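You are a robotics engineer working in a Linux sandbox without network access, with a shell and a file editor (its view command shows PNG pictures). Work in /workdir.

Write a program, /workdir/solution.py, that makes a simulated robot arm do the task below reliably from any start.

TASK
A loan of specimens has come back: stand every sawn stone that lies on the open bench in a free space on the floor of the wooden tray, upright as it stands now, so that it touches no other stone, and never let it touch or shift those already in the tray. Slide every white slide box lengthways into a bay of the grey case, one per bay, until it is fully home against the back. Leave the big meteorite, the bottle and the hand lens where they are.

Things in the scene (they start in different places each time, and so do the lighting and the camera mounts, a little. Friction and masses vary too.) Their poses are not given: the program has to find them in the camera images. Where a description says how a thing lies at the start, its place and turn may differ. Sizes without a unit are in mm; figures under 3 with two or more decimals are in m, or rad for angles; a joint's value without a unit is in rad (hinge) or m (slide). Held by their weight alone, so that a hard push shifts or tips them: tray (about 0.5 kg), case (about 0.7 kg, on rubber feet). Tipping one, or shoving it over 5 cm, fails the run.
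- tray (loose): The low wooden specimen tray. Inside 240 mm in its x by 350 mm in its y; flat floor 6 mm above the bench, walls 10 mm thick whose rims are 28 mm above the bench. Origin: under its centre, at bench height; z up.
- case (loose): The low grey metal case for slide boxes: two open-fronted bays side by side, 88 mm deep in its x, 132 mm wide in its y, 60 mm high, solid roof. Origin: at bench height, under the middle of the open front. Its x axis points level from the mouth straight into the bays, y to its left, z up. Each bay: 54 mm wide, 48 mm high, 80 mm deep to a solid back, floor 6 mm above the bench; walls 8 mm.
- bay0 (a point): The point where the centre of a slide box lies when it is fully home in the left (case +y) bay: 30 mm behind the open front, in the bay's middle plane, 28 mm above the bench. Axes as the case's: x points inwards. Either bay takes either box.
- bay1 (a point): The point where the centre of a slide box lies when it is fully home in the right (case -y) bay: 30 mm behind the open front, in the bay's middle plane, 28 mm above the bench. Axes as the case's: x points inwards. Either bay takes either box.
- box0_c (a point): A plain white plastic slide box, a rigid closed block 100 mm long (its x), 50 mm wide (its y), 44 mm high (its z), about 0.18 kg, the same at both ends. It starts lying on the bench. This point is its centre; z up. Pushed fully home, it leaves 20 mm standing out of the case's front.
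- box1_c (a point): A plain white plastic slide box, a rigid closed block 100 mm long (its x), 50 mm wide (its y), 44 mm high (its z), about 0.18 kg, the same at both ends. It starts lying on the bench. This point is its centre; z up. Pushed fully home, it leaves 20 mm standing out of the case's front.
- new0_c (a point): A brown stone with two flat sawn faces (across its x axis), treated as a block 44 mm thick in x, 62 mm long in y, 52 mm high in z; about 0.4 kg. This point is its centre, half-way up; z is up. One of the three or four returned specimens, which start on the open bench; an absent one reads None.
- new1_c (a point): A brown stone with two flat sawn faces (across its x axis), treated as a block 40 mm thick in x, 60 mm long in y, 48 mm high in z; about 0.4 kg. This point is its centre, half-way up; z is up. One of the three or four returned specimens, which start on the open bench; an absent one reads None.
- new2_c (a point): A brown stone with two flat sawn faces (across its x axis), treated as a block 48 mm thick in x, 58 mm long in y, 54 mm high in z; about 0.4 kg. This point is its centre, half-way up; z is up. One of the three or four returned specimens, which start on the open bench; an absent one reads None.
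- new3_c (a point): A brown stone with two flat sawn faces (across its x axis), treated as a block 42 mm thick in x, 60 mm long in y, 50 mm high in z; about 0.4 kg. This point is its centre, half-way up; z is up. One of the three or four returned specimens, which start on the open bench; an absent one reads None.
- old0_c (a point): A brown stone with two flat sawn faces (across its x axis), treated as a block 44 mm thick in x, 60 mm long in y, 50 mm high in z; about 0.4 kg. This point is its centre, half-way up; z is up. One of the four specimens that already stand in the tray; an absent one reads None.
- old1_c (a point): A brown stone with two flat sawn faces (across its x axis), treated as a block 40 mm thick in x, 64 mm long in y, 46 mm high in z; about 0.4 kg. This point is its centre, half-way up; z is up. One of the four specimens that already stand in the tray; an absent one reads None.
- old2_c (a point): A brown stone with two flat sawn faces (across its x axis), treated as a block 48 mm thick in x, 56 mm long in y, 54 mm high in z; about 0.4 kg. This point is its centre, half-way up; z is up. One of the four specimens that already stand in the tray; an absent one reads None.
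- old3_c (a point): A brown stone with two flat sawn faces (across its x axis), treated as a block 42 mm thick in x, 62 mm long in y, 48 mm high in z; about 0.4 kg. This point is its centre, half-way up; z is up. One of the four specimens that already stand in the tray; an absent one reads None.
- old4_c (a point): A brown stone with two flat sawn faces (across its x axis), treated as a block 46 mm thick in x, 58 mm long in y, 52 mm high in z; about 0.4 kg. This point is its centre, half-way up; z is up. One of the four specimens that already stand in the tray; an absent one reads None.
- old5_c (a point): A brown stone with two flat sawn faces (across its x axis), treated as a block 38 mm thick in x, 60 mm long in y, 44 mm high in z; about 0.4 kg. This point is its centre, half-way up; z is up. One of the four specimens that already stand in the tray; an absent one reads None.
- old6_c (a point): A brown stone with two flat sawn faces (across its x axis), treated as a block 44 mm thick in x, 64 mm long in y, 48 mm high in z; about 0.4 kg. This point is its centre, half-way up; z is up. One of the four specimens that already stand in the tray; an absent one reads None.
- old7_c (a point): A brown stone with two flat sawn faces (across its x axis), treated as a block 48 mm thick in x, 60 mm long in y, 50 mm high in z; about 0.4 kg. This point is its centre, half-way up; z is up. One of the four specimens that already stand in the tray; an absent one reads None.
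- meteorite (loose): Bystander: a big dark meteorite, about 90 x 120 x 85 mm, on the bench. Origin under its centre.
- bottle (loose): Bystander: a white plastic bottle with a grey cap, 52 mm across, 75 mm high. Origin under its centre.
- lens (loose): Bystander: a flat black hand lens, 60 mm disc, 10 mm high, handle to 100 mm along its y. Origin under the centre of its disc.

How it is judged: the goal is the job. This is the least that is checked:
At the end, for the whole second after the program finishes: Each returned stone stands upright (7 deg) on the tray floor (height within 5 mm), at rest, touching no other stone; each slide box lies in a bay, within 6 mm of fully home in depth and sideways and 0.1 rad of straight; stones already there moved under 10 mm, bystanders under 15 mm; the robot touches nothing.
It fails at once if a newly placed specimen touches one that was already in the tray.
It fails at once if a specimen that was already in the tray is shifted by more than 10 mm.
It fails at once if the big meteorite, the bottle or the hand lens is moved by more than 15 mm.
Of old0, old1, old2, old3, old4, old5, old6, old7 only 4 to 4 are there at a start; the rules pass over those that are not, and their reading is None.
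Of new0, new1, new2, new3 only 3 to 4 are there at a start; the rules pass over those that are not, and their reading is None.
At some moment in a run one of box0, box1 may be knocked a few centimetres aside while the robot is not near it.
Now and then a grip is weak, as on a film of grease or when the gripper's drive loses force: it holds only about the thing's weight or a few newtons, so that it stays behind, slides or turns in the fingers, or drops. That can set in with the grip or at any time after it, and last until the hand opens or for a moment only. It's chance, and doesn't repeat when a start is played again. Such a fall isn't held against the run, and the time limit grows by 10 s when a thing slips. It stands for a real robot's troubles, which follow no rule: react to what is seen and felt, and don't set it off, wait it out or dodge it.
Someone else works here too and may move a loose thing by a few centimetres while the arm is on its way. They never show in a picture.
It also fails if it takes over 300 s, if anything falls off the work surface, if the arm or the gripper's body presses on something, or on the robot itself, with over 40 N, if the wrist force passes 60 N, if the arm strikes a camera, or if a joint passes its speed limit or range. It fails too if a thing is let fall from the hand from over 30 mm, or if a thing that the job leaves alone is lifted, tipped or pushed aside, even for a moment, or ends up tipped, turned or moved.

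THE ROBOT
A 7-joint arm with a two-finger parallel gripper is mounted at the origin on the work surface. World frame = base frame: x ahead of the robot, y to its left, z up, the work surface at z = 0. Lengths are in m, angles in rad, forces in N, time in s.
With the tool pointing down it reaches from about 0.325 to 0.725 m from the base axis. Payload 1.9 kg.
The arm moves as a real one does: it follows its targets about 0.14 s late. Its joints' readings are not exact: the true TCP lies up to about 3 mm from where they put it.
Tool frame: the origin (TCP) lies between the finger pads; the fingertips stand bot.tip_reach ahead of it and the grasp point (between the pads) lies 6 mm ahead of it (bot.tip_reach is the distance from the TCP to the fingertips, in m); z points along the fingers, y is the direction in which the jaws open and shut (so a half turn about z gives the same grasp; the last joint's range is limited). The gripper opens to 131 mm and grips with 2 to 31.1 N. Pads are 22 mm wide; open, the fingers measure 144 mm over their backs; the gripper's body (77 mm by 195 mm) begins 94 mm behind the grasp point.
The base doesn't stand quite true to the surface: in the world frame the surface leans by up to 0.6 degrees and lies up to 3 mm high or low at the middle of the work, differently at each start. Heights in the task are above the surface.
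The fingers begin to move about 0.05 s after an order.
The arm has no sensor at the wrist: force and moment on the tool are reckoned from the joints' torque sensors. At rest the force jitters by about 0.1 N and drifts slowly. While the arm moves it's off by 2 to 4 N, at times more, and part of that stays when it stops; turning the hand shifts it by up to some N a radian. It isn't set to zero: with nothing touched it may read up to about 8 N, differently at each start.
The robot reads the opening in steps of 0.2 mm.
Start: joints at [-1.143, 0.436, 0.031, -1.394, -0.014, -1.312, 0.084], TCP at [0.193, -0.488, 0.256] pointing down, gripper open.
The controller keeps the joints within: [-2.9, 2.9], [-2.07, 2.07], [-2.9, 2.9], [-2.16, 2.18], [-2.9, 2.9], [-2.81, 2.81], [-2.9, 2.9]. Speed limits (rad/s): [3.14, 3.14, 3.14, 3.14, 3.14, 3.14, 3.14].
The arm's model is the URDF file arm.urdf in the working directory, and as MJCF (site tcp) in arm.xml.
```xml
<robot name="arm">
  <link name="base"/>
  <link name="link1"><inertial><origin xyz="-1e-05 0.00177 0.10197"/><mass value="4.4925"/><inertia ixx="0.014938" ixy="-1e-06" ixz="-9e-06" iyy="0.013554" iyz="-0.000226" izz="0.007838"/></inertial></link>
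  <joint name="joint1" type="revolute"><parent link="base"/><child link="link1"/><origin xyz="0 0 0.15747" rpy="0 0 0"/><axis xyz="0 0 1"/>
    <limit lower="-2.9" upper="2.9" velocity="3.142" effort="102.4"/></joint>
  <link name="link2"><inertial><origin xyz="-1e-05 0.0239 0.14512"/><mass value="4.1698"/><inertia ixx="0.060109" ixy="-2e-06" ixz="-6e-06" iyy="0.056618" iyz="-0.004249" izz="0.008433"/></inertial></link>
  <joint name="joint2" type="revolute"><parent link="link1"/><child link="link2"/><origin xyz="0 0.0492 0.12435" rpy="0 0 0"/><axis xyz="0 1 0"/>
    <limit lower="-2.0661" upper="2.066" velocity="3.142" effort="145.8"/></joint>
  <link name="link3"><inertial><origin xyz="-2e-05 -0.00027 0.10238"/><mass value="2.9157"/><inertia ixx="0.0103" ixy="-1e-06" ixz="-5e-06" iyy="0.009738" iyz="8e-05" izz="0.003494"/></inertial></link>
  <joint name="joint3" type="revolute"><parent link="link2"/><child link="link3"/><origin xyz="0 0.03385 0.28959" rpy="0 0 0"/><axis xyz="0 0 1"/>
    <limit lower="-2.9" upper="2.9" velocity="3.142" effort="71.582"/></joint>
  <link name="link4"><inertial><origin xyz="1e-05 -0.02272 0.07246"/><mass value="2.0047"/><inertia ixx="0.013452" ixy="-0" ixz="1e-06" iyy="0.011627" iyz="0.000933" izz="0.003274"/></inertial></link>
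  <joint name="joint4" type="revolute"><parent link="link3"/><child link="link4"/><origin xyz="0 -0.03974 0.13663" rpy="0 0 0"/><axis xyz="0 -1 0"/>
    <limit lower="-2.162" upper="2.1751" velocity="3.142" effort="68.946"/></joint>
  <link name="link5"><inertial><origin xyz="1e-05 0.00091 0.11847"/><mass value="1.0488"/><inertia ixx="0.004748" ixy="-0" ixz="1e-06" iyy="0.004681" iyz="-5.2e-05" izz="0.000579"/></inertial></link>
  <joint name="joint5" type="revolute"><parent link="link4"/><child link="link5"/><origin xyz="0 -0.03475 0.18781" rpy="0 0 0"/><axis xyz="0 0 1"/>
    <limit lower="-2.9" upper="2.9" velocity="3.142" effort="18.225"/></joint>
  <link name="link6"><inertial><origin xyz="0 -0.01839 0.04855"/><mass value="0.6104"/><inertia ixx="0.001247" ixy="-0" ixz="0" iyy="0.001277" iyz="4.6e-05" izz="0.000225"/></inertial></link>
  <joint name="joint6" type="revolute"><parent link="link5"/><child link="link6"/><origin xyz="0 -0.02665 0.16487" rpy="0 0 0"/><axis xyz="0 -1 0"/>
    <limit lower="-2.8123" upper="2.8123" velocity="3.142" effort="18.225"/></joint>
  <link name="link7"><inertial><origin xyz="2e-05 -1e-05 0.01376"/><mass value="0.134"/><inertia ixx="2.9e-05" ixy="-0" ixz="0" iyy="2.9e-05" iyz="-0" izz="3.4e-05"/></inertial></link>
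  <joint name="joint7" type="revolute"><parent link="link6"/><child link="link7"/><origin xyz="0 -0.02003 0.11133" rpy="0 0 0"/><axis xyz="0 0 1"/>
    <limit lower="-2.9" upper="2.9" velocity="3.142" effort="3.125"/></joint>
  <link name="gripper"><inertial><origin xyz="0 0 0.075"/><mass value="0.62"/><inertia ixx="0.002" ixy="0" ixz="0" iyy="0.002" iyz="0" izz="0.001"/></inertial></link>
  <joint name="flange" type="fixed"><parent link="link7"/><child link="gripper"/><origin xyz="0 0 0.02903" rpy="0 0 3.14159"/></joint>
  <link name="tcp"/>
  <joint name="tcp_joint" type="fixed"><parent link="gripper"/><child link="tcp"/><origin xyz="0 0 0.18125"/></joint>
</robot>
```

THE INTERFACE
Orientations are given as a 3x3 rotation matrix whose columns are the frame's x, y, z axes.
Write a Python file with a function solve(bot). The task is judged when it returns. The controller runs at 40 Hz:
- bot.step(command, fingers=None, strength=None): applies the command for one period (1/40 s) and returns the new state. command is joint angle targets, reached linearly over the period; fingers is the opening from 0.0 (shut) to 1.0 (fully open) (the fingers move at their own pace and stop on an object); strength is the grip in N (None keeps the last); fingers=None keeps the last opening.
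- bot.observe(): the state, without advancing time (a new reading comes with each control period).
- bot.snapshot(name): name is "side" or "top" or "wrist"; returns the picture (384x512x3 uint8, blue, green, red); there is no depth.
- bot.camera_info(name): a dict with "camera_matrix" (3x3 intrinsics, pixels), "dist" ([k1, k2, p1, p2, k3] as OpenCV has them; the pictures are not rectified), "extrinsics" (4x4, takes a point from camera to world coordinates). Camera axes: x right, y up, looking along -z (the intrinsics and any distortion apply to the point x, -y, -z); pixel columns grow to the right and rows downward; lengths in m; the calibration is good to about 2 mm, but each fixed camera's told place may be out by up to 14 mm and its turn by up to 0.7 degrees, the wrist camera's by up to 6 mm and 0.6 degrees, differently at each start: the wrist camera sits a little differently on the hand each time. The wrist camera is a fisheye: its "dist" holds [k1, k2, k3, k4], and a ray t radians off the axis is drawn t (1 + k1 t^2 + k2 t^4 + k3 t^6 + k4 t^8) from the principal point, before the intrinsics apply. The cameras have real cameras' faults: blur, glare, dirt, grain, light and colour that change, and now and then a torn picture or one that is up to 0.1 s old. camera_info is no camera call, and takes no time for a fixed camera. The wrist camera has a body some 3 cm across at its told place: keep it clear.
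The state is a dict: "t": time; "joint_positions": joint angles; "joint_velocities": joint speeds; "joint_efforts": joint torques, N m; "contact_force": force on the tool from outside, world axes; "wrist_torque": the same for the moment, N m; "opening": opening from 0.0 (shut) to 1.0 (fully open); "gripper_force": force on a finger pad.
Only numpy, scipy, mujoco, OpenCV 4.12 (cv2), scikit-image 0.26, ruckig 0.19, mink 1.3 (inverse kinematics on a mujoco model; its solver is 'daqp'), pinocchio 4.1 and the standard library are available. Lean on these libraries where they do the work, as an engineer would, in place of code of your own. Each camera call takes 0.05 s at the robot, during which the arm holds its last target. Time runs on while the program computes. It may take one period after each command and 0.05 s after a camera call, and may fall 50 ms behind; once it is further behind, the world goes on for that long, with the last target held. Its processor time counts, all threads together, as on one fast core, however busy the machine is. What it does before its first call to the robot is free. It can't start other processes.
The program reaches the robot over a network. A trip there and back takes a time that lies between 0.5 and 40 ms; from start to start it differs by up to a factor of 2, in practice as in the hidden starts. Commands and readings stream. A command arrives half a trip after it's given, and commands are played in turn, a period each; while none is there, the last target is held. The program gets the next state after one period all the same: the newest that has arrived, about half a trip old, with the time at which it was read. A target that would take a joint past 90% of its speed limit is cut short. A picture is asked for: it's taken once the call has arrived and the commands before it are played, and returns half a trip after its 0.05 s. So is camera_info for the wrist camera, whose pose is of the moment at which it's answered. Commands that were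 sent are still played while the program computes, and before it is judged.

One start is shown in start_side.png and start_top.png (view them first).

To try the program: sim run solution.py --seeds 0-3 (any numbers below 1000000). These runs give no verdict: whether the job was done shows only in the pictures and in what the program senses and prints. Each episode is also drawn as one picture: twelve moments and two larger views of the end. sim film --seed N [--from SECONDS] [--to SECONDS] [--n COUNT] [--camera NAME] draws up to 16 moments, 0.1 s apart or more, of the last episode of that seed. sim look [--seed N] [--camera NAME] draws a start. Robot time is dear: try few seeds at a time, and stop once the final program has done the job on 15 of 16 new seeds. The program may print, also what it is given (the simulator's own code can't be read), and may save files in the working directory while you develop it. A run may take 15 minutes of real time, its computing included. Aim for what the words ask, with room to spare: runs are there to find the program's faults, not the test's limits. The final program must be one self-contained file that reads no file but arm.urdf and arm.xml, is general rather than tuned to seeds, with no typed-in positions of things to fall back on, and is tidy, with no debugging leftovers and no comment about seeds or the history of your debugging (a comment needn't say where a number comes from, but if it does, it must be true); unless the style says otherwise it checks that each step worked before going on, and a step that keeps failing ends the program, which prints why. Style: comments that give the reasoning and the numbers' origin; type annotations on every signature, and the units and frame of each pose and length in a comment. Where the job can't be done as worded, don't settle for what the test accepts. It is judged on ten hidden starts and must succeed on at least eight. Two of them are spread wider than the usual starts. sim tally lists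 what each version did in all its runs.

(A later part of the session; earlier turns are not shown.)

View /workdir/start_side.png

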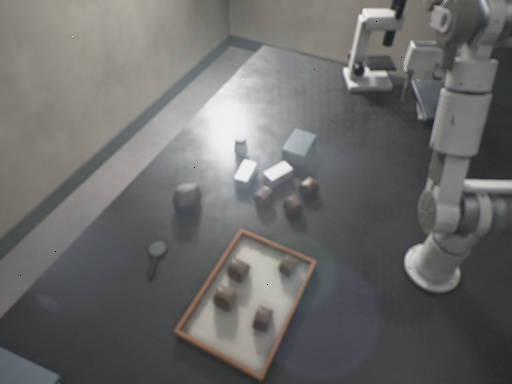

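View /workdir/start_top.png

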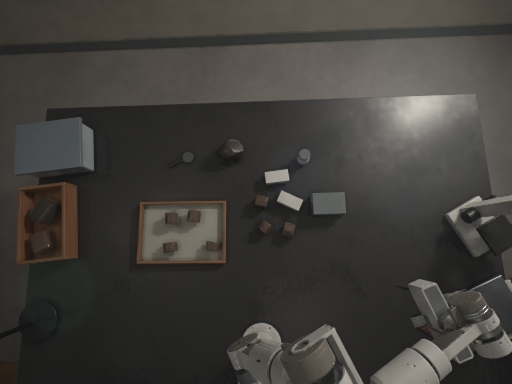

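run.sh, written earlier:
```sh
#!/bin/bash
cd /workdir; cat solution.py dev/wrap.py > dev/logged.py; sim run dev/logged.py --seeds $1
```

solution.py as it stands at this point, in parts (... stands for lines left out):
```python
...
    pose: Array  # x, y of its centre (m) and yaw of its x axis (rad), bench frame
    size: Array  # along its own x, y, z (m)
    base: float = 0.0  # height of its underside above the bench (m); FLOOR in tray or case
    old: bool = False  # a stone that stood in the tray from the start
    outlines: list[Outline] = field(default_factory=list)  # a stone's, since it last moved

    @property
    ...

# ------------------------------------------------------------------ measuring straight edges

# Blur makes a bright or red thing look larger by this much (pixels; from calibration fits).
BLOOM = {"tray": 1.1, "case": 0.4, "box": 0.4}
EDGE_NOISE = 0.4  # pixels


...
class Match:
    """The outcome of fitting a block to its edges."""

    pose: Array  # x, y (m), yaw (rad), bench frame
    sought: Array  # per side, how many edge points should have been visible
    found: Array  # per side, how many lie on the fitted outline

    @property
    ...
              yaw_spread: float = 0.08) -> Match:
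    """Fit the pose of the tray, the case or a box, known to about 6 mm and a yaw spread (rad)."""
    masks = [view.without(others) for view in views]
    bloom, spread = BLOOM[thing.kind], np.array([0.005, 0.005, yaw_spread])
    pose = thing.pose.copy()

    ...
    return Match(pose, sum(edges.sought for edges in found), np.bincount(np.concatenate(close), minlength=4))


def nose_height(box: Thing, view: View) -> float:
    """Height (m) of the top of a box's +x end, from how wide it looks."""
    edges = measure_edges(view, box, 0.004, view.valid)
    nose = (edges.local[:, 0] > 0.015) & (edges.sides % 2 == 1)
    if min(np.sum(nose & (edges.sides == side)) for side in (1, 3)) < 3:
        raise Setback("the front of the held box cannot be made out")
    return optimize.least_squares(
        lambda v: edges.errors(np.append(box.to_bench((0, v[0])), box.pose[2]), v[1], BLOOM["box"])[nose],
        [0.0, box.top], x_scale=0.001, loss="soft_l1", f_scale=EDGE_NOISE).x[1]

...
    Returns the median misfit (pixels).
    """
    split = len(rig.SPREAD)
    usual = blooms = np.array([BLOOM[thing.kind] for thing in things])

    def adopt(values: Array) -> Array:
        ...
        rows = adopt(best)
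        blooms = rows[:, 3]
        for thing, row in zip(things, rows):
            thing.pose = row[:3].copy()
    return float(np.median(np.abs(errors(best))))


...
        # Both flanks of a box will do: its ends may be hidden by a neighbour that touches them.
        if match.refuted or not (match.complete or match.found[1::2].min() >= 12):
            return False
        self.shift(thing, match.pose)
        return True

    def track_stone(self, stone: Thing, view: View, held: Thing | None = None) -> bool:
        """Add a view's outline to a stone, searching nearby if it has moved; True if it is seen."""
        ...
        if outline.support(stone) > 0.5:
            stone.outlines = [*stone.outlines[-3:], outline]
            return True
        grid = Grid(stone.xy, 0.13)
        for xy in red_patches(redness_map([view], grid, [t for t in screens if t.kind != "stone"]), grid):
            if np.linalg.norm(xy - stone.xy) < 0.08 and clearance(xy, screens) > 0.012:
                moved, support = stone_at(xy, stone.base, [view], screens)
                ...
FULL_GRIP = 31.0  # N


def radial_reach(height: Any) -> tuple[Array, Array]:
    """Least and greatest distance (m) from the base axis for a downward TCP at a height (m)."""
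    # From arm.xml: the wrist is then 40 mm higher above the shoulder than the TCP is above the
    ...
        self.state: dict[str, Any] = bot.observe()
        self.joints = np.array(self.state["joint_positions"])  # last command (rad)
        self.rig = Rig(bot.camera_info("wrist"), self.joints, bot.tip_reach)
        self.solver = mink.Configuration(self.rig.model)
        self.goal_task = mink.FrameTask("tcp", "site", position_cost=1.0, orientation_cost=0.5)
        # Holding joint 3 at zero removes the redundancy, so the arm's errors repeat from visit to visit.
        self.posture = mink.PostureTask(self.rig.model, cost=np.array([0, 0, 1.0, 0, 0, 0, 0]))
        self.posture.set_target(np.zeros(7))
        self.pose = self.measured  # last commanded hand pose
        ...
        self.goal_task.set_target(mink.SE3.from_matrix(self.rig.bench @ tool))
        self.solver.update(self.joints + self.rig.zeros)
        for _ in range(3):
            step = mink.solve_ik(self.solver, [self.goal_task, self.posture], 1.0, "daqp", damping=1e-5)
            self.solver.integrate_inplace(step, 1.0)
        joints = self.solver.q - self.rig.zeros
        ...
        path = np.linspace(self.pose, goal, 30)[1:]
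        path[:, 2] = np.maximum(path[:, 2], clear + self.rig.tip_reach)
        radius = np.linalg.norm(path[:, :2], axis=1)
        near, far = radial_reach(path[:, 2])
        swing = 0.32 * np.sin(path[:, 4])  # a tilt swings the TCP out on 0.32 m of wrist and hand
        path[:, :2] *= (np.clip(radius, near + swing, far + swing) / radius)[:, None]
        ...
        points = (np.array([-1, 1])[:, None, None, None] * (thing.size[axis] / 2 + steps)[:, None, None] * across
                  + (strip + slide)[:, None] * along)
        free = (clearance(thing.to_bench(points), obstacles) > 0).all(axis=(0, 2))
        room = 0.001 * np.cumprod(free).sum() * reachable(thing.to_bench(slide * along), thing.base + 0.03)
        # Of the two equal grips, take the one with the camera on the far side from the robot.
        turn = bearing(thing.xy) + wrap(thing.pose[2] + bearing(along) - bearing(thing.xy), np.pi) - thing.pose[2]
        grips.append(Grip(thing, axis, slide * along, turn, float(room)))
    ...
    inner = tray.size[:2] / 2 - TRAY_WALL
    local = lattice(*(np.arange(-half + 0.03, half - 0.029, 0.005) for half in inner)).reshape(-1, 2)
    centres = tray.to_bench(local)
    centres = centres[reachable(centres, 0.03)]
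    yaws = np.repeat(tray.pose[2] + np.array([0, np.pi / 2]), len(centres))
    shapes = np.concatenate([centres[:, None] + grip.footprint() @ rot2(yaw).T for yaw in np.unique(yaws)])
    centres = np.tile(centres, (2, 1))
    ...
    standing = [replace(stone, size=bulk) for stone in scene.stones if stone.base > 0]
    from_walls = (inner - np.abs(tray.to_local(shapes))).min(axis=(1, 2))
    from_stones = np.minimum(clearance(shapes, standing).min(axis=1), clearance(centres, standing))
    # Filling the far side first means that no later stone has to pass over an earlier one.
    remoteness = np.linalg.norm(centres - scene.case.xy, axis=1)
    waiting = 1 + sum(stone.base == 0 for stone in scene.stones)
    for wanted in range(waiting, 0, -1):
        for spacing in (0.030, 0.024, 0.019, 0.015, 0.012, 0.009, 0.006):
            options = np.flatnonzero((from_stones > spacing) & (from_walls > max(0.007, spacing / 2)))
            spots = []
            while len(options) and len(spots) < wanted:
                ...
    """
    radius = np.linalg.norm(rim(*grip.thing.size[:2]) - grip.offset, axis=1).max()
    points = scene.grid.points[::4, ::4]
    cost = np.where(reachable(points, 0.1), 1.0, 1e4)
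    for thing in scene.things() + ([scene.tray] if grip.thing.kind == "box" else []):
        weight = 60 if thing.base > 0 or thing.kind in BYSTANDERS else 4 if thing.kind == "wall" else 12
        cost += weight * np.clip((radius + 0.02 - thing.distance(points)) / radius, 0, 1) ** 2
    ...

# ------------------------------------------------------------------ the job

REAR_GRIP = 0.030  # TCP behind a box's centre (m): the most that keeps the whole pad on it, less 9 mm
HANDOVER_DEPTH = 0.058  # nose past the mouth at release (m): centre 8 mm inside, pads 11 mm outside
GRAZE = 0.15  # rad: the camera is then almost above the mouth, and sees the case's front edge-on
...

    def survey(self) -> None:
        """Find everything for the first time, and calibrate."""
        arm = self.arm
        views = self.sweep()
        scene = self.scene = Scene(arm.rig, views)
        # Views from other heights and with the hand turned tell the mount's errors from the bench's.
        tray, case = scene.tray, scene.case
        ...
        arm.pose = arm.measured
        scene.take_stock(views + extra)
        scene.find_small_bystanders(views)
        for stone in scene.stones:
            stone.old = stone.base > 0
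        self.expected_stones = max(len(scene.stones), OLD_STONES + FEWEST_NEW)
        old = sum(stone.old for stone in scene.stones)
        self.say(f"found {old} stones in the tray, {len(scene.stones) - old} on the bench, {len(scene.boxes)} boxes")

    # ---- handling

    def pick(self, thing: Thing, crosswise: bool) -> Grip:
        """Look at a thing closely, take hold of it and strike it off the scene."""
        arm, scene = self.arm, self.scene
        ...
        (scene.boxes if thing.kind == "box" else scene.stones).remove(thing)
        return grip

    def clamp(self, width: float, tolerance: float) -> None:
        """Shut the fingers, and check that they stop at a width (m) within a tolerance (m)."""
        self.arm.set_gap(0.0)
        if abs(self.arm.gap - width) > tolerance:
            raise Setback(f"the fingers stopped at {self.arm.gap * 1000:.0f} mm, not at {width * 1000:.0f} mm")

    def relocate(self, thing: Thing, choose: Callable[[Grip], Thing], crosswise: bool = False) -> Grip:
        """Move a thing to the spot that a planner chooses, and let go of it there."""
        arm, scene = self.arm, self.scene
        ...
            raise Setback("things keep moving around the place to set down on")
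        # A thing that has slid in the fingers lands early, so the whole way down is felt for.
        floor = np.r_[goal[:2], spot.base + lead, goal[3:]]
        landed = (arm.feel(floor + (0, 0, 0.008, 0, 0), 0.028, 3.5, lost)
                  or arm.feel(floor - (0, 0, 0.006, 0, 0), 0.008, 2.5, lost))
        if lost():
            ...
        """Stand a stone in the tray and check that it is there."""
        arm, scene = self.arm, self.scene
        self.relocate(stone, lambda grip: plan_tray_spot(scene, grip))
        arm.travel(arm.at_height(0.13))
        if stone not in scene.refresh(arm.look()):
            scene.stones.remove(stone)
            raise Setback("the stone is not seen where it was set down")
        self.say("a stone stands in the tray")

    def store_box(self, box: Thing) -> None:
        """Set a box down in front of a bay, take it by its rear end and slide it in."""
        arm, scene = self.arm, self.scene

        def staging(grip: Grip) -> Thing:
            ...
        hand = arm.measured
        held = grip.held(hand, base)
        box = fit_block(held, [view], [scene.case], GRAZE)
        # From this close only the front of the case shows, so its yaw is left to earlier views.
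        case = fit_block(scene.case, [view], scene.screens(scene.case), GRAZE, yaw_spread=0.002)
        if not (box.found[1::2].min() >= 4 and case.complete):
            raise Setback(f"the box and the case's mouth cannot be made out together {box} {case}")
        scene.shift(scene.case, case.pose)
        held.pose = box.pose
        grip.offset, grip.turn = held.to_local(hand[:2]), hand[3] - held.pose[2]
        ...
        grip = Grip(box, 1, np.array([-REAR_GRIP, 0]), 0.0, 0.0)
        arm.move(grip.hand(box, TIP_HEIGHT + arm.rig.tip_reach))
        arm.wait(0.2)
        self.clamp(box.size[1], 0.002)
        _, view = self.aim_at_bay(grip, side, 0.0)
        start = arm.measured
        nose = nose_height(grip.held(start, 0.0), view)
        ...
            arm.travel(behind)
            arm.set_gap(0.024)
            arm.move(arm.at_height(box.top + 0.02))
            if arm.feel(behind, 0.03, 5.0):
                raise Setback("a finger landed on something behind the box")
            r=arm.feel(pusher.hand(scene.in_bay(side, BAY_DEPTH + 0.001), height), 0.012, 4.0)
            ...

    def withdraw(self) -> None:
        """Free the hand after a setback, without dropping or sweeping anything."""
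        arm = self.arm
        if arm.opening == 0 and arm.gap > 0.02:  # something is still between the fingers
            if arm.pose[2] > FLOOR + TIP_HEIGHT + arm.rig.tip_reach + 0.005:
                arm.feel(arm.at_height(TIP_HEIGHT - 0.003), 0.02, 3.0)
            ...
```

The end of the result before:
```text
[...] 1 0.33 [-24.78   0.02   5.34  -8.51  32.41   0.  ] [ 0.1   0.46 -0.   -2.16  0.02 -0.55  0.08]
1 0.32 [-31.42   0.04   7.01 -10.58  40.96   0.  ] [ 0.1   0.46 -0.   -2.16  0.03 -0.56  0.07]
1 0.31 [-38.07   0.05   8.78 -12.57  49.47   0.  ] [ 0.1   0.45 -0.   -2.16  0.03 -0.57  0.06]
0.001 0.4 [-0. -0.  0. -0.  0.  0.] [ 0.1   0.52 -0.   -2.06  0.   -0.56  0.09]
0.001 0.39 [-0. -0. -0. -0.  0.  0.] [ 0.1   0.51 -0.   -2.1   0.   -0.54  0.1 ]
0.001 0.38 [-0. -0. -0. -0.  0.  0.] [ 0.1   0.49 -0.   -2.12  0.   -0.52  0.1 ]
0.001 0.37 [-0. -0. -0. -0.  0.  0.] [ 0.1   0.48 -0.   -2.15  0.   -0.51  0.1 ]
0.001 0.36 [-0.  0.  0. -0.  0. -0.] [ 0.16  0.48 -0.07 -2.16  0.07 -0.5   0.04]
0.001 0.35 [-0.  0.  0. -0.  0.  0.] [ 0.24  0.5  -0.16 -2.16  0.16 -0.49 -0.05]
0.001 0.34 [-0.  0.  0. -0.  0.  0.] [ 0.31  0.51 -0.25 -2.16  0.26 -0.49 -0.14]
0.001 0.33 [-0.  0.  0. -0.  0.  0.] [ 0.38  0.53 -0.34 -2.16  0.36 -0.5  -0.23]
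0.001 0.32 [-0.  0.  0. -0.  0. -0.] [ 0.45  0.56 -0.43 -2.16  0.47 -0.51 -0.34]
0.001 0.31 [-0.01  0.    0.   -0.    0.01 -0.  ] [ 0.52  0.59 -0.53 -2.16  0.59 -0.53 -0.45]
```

```bash
cd /workdir; python - <<'E'
s=open('solution.py').read()
def rep(a,b,n=1):
    global s
    assert s.count(a)>=1,a
    s=s.replace(a,b)
def between(a,b,new):
    global s
    i=s.index(a);j=s.index(b,i);s=s[:i]+new+s[j:]
rep('''    old: bool = False  # a stone that stood in the tray from the start
''','''    bloom: float = 0.3  # how far blur and shading push its edges outward in a picture (pixels)
''')
rep('''# Blur makes a bright or red thing look larger by this much (pixels; from calibration fits).
BLOOM = {"tray": 1.1, "case": 0.4, "box": 0.4}
''','')
rep('''    pose: Array  # x, y (m), yaw (rad), bench frame
    sought''','''    pose: Array  # x, y (m), yaw (rad), bench frame
    bloom: float  # pixels
    sought''')
between('''    bloom, spread = BLOOM[thing.kind]''','def nose_height','''    start = values = np.append(thing.pose, thing.bloom)
    spread = np.array([0.005, 0.005, yaw_spread, 0.5])

    def residuals(trial: Array) -> Array:
        misfit = [softened(edges.errors(trial[:3], thing.top, trial[3]) / noise) for edges in found]
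        return np.concatenate([*misfit, (trial - start) / spread])

    for reach, noise in ((0.007, 3.0), (0.003, 1.0), (0.0015, EDGE_NOISE)):
        found = [measure_edges(view, replace(thing, pose=values[:3]), reach, mask, graze)
                 for view, mask in zip(views, masks)]
        values = optimize.least_squares(residuals, values, x_scale=spread, max_nfev=10, ftol=1e-3).x
    close = [edges.sides[np.abs(edges.errors(values[:3], thing.top, values[3])) < 1.5] for edges in found]
    return Match(values[:3], values[3], sum(edges.sought for edges in found),
                 np.bincount(np.concatenate(close), minlength=4))


''')
rep('v[1], BLOOM["box"])','v[1], 0.0)')
rep('''"""Height (m) of the top of a box's +x end, from how wide it looks."""''','''"""Height (m) of the top of a box's +x end, from how wide it looks; bloom offsets it a little."""''')
rep("np.array([BLOOM[thing.kind] for thing in things])","np.array([thing.bloom for thing in things])")
rep("            thing.pose = row[:3].copy()\n","            thing.pose, thing.bloom = row[:3].copy(), row[3]\n")
rep('''        self.shift(thing, match.pose)
        return True''','''        self.shift(thing, match.pose)
        thing.bloom = match.bloom
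        return True''')
rep('''        grid = Grid(stone.xy, 0.13)
''','''        if stone.base > 0:  # glare off the tray's floor can spoil one view, so that is no proof of a move
            return False
        grid = Grid(stone.xy, 0.13)
''')
# reach
between('def radial_reach','class Arm','''NEAREST = 0.335  # m from the base axis: the task's least reach plus a margin


def easy_reach(height: Any) -> tuple[Array, Array]:
    """Range of distances (m) from the base axis for a downward TCP at a height (m), joint 3 at zero."""
    # From arm.xml: the wrist is then 40 mm higher above the shoulder than the TCP is above the
    # bench, and between 0.373 m (elbow at its limit) and 0.779 m (straight) from the shoulder.
    rise = np.asarray(height) + 0.04
    return np.sqrt(np.maximum(0.392 ** 2 - rise ** 2, 0.3 ** 2)), np.sqrt(0.768 ** 2 - rise ** 2)


''')
rep('''        self.solver = mink.Configuration(self.rig.model)
''','''        self.rig.model.jnt_range[:] *= 0.985  # stay off the limits
        self.solver = mink.Configuration(self.rig.model)
''')
rep('''        # Holding joint 3 at zero removes the redundancy, so the arm's errors repeat from visit to visit.
''','''        # Joint 3 at zero removes the redundancy, so that the arm's errors repeat from visit to visit.
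        # The pull is weak, since close to the base the arm has to give it up.
''')
rep("cost=np.array([0, 0, 1.0, 0, 0, 0, 0])","cost=np.array([0, 0, 0.005, 0, 0, 0, 0])")
rep("damping=1e-5","damping=2e-6")
rep("radial_reach(path","easy_reach(path")
rep('''        room = 0.001 * np.cumprod(free).sum() * reachable(thing.to_bench(slide * along), thing.base + 0.03)
''','''        reachable = NEAREST < np.linalg.norm(thing.to_bench(slide * along)) < easy_reach(0.1)[1]
        room = 0.001 * np.cumprod(free).sum() * reachable
''')
rep("    centres = centres[reachable(centres, 0.03)]\n","    centres = centres[np.linalg.norm(centres, axis=1) < easy_reach(0.1)[1]]\n")
rep('''    # Filling the far side''','''    # Nearness to the base counts as lack of room, so the cramped arm poses are used last.
    room = np.minimum(from_stones, 0.6 * (np.linalg.norm(centres, axis=1) - NEAREST) + 0.006)
    # Filling the far side''')
rep("(from_stones > spacing)","(room > spacing)")
rep('''    cost = np.where(reachable(points, 0.1), 1.0, 1e4)
''','''    near, far = easy_reach(0.1)
    span = np.linalg.norm(points, axis=-1)
    cost = 1 + 5000 * np.maximum(span - np.clip(span, near, far), np.clip(span, near, far) - span)
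''')
rep('''1 + 5000 * np.maximum(span - np.clip(span, near, far), np.clip(span, near, far) - span)''','''1 + 5000 * np.abs(span - np.clip(span, near, far))''')
rep('''        for stone in scene.stones:
            stone.old = stone.base > 0
''','')
rep("old = sum(stone.old for stone in scene.stones)","old = sum(stone.base > 0 for stone in scene.stones)")
between('    def pick(self','    def clamp(','''    def approach(self, thing: Thing, crosswise: bool) -> Grip:
        """Measure a thing from close by and return the grip to use, the hand hovering over it."""
        arm, scene = self.arm, self.scene
        grip = plan_grip(scene, thing, crosswise)
        scene.refresh(arm.look_from(thing.xy, 0.33, grip.hand(thing, 0)[3]))
        # The last look is from just above the grip, in case the thing was moved meanwhile. Glare
        # depends on the viewpoint, so each further look is from a little to one side.
        for aside in ((0, 0), (0, 0.03), (-0.03, -0.03), (0.03, 0)):
            if thing.outlines:
                fit_stone(thing)
            aim = plan_grip(scene, thing, crosswise).hand(thing, 0)
            arm.travel(aim + np.r_[rot2(aim[3]) @ aside, 0, 0, 0])
            if thing not in scene.refresh(arm.look()):
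                continue
            if thing.outlines:
                fit_stone(thing)
            grip = plan_grip(scene, thing, crosswise)
            goal = grip.hand(thing, 0)
            if np.linalg.norm(goal[:2] - aim[:2]) < 0.012 and abs(wrap(goal[3] - aim[3], np.pi)) < 0.3:
                grip.turn += np.pi * np.round((aim[3] - goal[3]) / np.pi)  # keep the hand's half turn
                return grip
        raise Setback(f"the {thing.kind} is not where it was")

    def close_on(self, grip: Grip) -> None:
        """Lower the fingers round a thing and shut them."""
        arm, thing = self.arm, grip.thing
        if grip.room < LEAST_ROOM - 0.002:
            raise Setback(f"there is no room for the fingers beside the {thing.kind}")
        goal = grip.hand(thing, thing.base + TIP_HEIGHT + arm.rig.tip_reach)
        gap = thing.size[grip.axis] + grip.room - FINGER_THICK  # each finger mid-way in its room
        arm.set_gap(gap, wait=False)
        arm.move(np.r_[goal[:2], arm.pose[2], goal[3:]])
        arm.set_gap(gap)
        arm.move(arm.at_height(thing.top + 0.03))
        if arm.feel(goal, 0.04, 5.0):
            raise Setback(f"a finger landed on something beside the {thing.kind}")
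        thing.outlines = []  # the fingers may turn it
        arm.set_gap(0.0)

    def pick(self, thing: Thing, crosswise: bool) -> Grip:
        """Take hold of a thing and strike it off the scene."""
        arm, scene = self.arm, self.scene
        grip = self.approach(thing, crosswise)
        self.close_on(grip)
        if thing.kind == "stone" and not crosswise and THICKNESSES[1] < arm.gap < 0.066:
            self.say("that is the stone's length: turning the hand to its sawn faces")
            thing.pose = grip.held(arm.measured, thing.base).pose + (0, 0, np.pi / 2)
            arm.set_gap(arm.gap + RELEASE_GAP)
            grip = plan_grip(scene, thing)
            arm.travel(grip.hand(thing, 0))
            self.close_on(grip)
        width = thing.size[grip.axis]
        if thing.kind == "box":
            self.check_gap(width - 0.002, width + 0.002)
        else:
            self.check_gap(*((THICKNESSES[0], 0.066) if crosswise else THICKNESSES))
        thing.size[grip.axis] = arm.gap
        (scene.boxes if thing.kind == "box" else scene.stones).remove(thing)
        return grip

''')
between('    def clamp(','    def relocate','''    def check_gap(self, least: float, most: float) -> None:
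        """Check that the shut fingers have stopped between two gaps (m)."""
        if not least < self.arm.gap < most:
            raise Setback(f"the fingers stopped at {self.arm.gap * 1000:.0f} mm, which is not the thing's width")

''')
rep('''        self.clamp(box.size[1], 0.002)
''','''        arm.set_gap(0.0)
        self.check_gap(box.size[1] - 0.002, box.size[1] + 0.002)
''')
rep("REAR_GRIP = ","THICKNESSES = (0.038, 0.0495)  # m: the returned stones are 40 to 48 mm between their sawn faces\nREAR_GRIP = ")
rep("0.028, 3.5, lost","0.035, 3.5, lost")
rep("arm.feel(behind, 0.03, 5.0)","arm.feel(behind, 0.04, 5.0)")
between("        arm.travel(arm.at_height(0.13))",'    def store_box','''        arm.travel(arm.at_height(0.13))
        # If glare hides it from the first viewpoint, a second may show it. It stays on the books
        # either way, so that no other stone is put there.
        if not (scene.track_stone(stone, arm.look())
                or scene.track_stone(stone, arm.look_from(stone.xy + rot2(arm.pose[3]) @ (0, 0.06), 0.4, arm.pose[3]))):
            raise Setback("the stone is not seen where it was set down")
        self.say("a stone stands in the tray")

''')
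between("        # From this close only the front","        scene.shift(scene.case, case.pose)",'''        # This close, only the case's flanks can be measured; its yaw and distance are left to
        # the view from before the box was set down.
        case = fit_block(scene.case, [view], scene.screens(scene.case), yaw_spread=0.002)
        if box.found[1::2].min() < 4 or case.found[1::2].sum() < 3:
            raise Setback(f"the box and the case's mouth cannot be made out together {box} {case}")
''')
rep('''        arm = self.arm
        if arm.opening == 0 and''','''        arm = self.arm
        arm.wait(0.5)  # time for empty fingers to shut
        if arm.opening == 0 and''')
open('solution.py','w').write(s)
E
./run.sh 2; ./run.sh 5-8
```

```text
seed 2: ran (258.4 s, 6.67 s of it while the program computed)
  peaks (forces smoothed over 0.04 s; joint_speed as a share of its limit): {'wrist_N': 6.75, 'joint_speed': 0.68}; upsets: ['box1 knocked at 63.2 s', 'new0 was moved 19 mm at 82.6 s']
  printed:
    key 411200
      17.2 s  found 4 stones in the tray, 4 on the bench, 2 boxes
    [ -1.4594  -2.4919 -11.2473  -2.0983  -3.8595  -0.4148   6.0433   1.4096  -0.7329   0.3739   0.2445   0.0683  -1.3898  -0.4284  -0.4113]
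      34.0 s  stone 41.7 landed True -0.3 mm high
      36.1 s  a stone stands in the tray
      50.9 s  stone 48.0 landed True -0.4 mm high
      53.0 s  a stone stands in the tray
      68.0 s  stone 39.9 landed True 3.6 mm high
      71.4 s  setback: the stone is not seen where it was set down
      87.5 s  setback: the stone is not where it was
     112.7 s  stone 43.8 landed True 0.2 mm high
     114.7 s  a stone stands in the tray
     127.3 s  box 49.9 landed True -0.4 mm high
     130.1 s  aim [ 6.47 -0.87  0.11 -3.14  0.  ] sag -0.00 off [-0.0292  0.0001] -0.007202506458766272
     132.6 s  entry False [ 0 14 21  0] [ 0.3408 -0.0304]
     134.5 s  slide False
     136.7 s  depth 0.057647038547381506 [-0.0364  0.0301]
     142.8 s  pushed False
     144.8 s  depth 0.08029664374426672 [-0.0137  0.0303]
     144.8 s  a box is home
     158.0 s  box 49.9 landed True -0.3 mm high
     160.8 s  aim [ 6.48 -1.14  0.19 -3.91  0.  ] sag -1.01 off [-0.0299  0.0002] -0.0054015530195477834
     163.3 s  entry False [ 0 14 12 14] [-0.3918  0.1113]
     165.2 s  slide False
     167.4 s  depth 0.057787381852228425 [-0.0362 -0.0317]
     173.5 s  pushed False
     175.4 s  depth 0.08039784601686652 [-0.0136 -0.0314]
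     175.4 s  a box is home
     190.9 s  setback: the stone is not where it was
     207.5 s  setback: the stone is not where it was
     223.6 s  setback: the stone is not where it was
     239.2 s  setback: the stone is not where it was
     255.5 s  setback: the stone is not where it was
     256.6 s  giving up: five setbacks in a row, the last: the stone is not where it was
seed 2 drawn, picture: /workdir/pics/film_23_2.png
1 run
seed 5: ran (169.32 s, 6.67 s of it while the program computed)
  peaks (forces smoothed over 0.04 s; joint_speed as a share of its limit): {'wrist_N': 7.0, 'joint_speed': 0.67}; upsets: ['box1 knocked at 61.9 s']
  printed:
    key 411193
      17.6 s  found 4 stones in the tray, 5 on the bench, 2 boxes
    [-3.2125  0.1662 -9.2323 -2.5724  4.4892 -0.3159  8.1223 -0.1425 -1.1102 -0.0876 -0.1133  0.6581 -2.0557 -0.5595  0.17  ]
      33.3 s  stone 39.9 landed True 0.2 mm high
      35.3 s  a stone stands in the tray
      49.9 s  stone 41.9 landed True 0.3 mm high
      52.0 s  a stone stands in the tray
      66.6 s  stone 48.0 landed True 0.2 mm high
      68.7 s  a stone stands in the tray
      83.3 s  stone 43.8 landed True 0.3 mm high
      85.3 s  a stone stands in the tray
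      93.8 s  setback: the stone is not where it was
     112.0 s  setback: the stone is not where it was
     130.2 s  setback: the stone is not where it was
     148.6 s  setback: the stone is not where it was
     166.6 s  setback: the stone is not where it was
     167.7 s  giving up: five setbacks in a row, the last: the stone is not where it was
seed 6: ran (143.47 s, 4.02 s of it while the program computed)
  peaks (forces smoothed over 0.04 s; joint_speed as a share of its limit): {'wrist_N': 5.28, 'joint_speed': 0.67}; upsets: ['box0 knocked at 21.8 s']
  printed:
    key 442831
      17.6 s  found 4 stones in the tray, 3 on the bench, 2 boxes
    [ 2.6096  4.0485 -3.7097 -3.9806 -0.3414  5.9248  2.663   4.371   0.9067  0.579   0.5022  0.0918 -0.065  -0.0571  0.8701]
      34.0 s  stone 41.7 landed True 0.5 mm high
      36.0 s  a stone stands in the tray
      51.6 s  stone 43.8 landed True -0.3 mm high
      53.7 s  a stone stands in the tray
      69.2 s  stone 47.8 landed True 0.5 mm high
      71.3 s  a stone stands in the tray
      84.7 s  box 49.9 landed True 0.2 mm high
      87.6 s  aim [ 6.32 -0.76  0.18 -3.58  0.  ] sag 0.15 off [-0.0301  0.    ] -0.004512435671546536
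      90.1 s  entry False [ 0 12 34  0] [-0.2285 -0.0418]
      92.0 s  slide False
      94.2 s  depth 0.0584244844649068 [-0.0356  0.0306]
     100.3 s  pushed False
     102.3 s  depth 0.07979764259631028 [-0.0142  0.0312]
     102.3 s  a box is home
     115.5 s  box 49.9 landed True 5.2 mm high
     118.4 s  aim [ 6.86 -0.39  0.25 -9.44  0.  ] sag 0.08 off [-0.0292  0.    ] -0.009060095949648676
     119.3 s  aim [ 0.6   0.49 -0.22  0.18  0.  ] sag 0.03 off [-0.0289  0.0001] -0.008982659059691506
     121.7 s  entry False [ 0 12 41 12] [ 0.2527 -0.0817]
     123.6 s  slide False
     125.8 s  depth 0.05896126966443806 [-0.035  -0.0309]
     131.8 s  pushed False
     133.8 s  depth 0.07982885512793911 [-0.0142 -0.0302]
     133.8 s  a box is home
     141.8 s  done
seed 7: ran (143.42 s, 4.02 s of it while the program computed)
  peaks (forces smoothed over 0.04 s; joint_speed as a share of its limit): {'wrist_N': 6.62, 'joint_speed': 0.67}; upsets: ['box0 knocked at 33.3 s']
  printed:
    key 386598
      17.7 s  found 4 stones in the tray, 3 on the bench, 2 boxes
    [ 5.7984 -1.2326 -2.0096 -0.1979  0.8384  3.2919  8.7099  0.8445 -0.0178  0.6056  0.8357  0.3511  0.0638 -0.0296 -0.0522]
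      33.3 s  stone 48.2 landed True -0.1 mm high
      35.4 s  a stone stands in the tray
      49.3 s  stone 43.8 landed True -0.7 mm high
      51.4 s  a stone stands in the tray
      65.3 s  stone 39.9 landed True -0.6 mm high
      67.3 s  a stone stands in the tray
      82.2 s  box 49.9 landed True -1.1 mm high
      85.1 s  aim [ 4.94 -0.22  0.24 -3.44  0.  ] sag 0.03 off [-0.0301 -0.0006] -0.005383235502575037
      86.0 s  aim [ 0.26  0.51 -0.2   0.43  0.  ] sag 0.03 off [-0.0301 -0.0006] -0.005139536458691321
      88.3 s  entry False [ 0 12 36  0] [ 0.378  -0.0514]
      90.3 s  slide False
      92.5 s  depth 0.05792594009042868 [-0.0361  0.0307]
      98.6 s  pushed False
     100.5 s  depth 0.08037720137257726 [-0.0136  0.0309]
     100.5 s  a box is home
     115.3 s  box 49.9 landed True -1.0 mm high
     118.2 s  aim [ 6.04 -0.72  0.22 -6.87  0.  ] sag 0.15 off [-0.0302 -0.0007] -0.008836913584949271
     119.1 s  aim [ 0.16  0.42 -0.19 -0.67  0.  ] sag 0.00 off [-0.0302 -0.0006] -0.009524746520364627
     121.4 s  entry False [ 0 12 33 12] [ 0.3854 -0.013 ]
     123.4 s  slide False
     125.5 s  depth 0.058454738974114316 [-0.0355 -0.0312]
     131.6 s  pushed False
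     133.6 s  depth 0.08024254562020777 [-0.0138 -0.0308]
     133.6 s  a box is home
     141.8 s  done
seed 8: ran (168.44 s, 4.11 s of it while the program computed)
  peaks (forces smoothed over 0.04 s; joint_speed as a share of its limit): {'wrist_N': 5.86, 'joint_speed': 0.67}; upsets: ['box1 knocked at 17.2 s', 'new0 was moved 16 mm at 21.8 s']
  printed:
    key 434522
      17.5 s  found 4 stones in the tray, 3 on the bench, 2 boxes
    [  1.3441  -2.2331 -10.4455   0.625   -1.3258   1.5786  -1.4473  -1.9894  -0.2765   0.8453   0.228   -0.4993  -1.0553  -0.4537  -0.8558]
      34.2 s  stone 48.0 landed True 0.3 mm high
      36.2 s  a stone stands in the tray
      51.4 s  stone 41.7 landed True -0.1 mm high
      53.5 s  a stone stands in the tray
      69.6 s  stone 44.0 landed True 0.7 mm high
      71.7 s  a stone stands in the tray
      84.9 s  box 49.9 landed True -0.4 mm high
      87.8 s  aim [ 6.67 -0.31  0.2  -0.42  0.  ] sag 0.18 off [-0.03 -0.  ] -0.0038179143574246094
      90.3 s  entry False [ 0 13 36  0] [ 0.3407 -0.03  ]
      92.2 s  slide False
      94.4 s  depth 0.057664983679343584 [-0.0363  0.03  ]
     100.5 s  pushed False
     102.5 s  depth 0.08048288849321765 [-0.0135  0.0302]
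     102.5 s  a box is home
     115.4 s  box 49.9 landed True -0.0 mm high
     118.2 s  aim [ 4.9  -1.5   0.16 -2.29  0.  ] sag 7.69 off [-0.0316 -0.0009] -0.005433638151738404
     118.7 s  setback: the box sags in the grip
     141.3 s  box 49.9 landed True -0.0 mm high
     144.1 s  aim [ 6.13 -0.36  0.15 -4.34  0.  ] sag 0.08 off [-0.0297 -0.0001] -0.004519923450966856
     146.7 s  entry False [ 0 13 41 13] [0.1052 0.0661]
     148.6 s  slide False
     150.7 s  depth 0.05788036620375985 [-0.0361 -0.0317]
     156.8 s  pushed False
     158.8 s  depth 0.08052479189081185 [-0.0135 -0.0312]
     158.8 s  a box is home
     166.8 s  done
seed 5 drawn, picture: /workdir/pics/film_27_5.png
seed 6 drawn, picture: /workdir/pics/film_27_6.png
seed 7 drawn, picture: /workdir/pics/film_27_7.png
seed 8 drawn, picture: /workdir/pics/film_27_8.png
4 run
```

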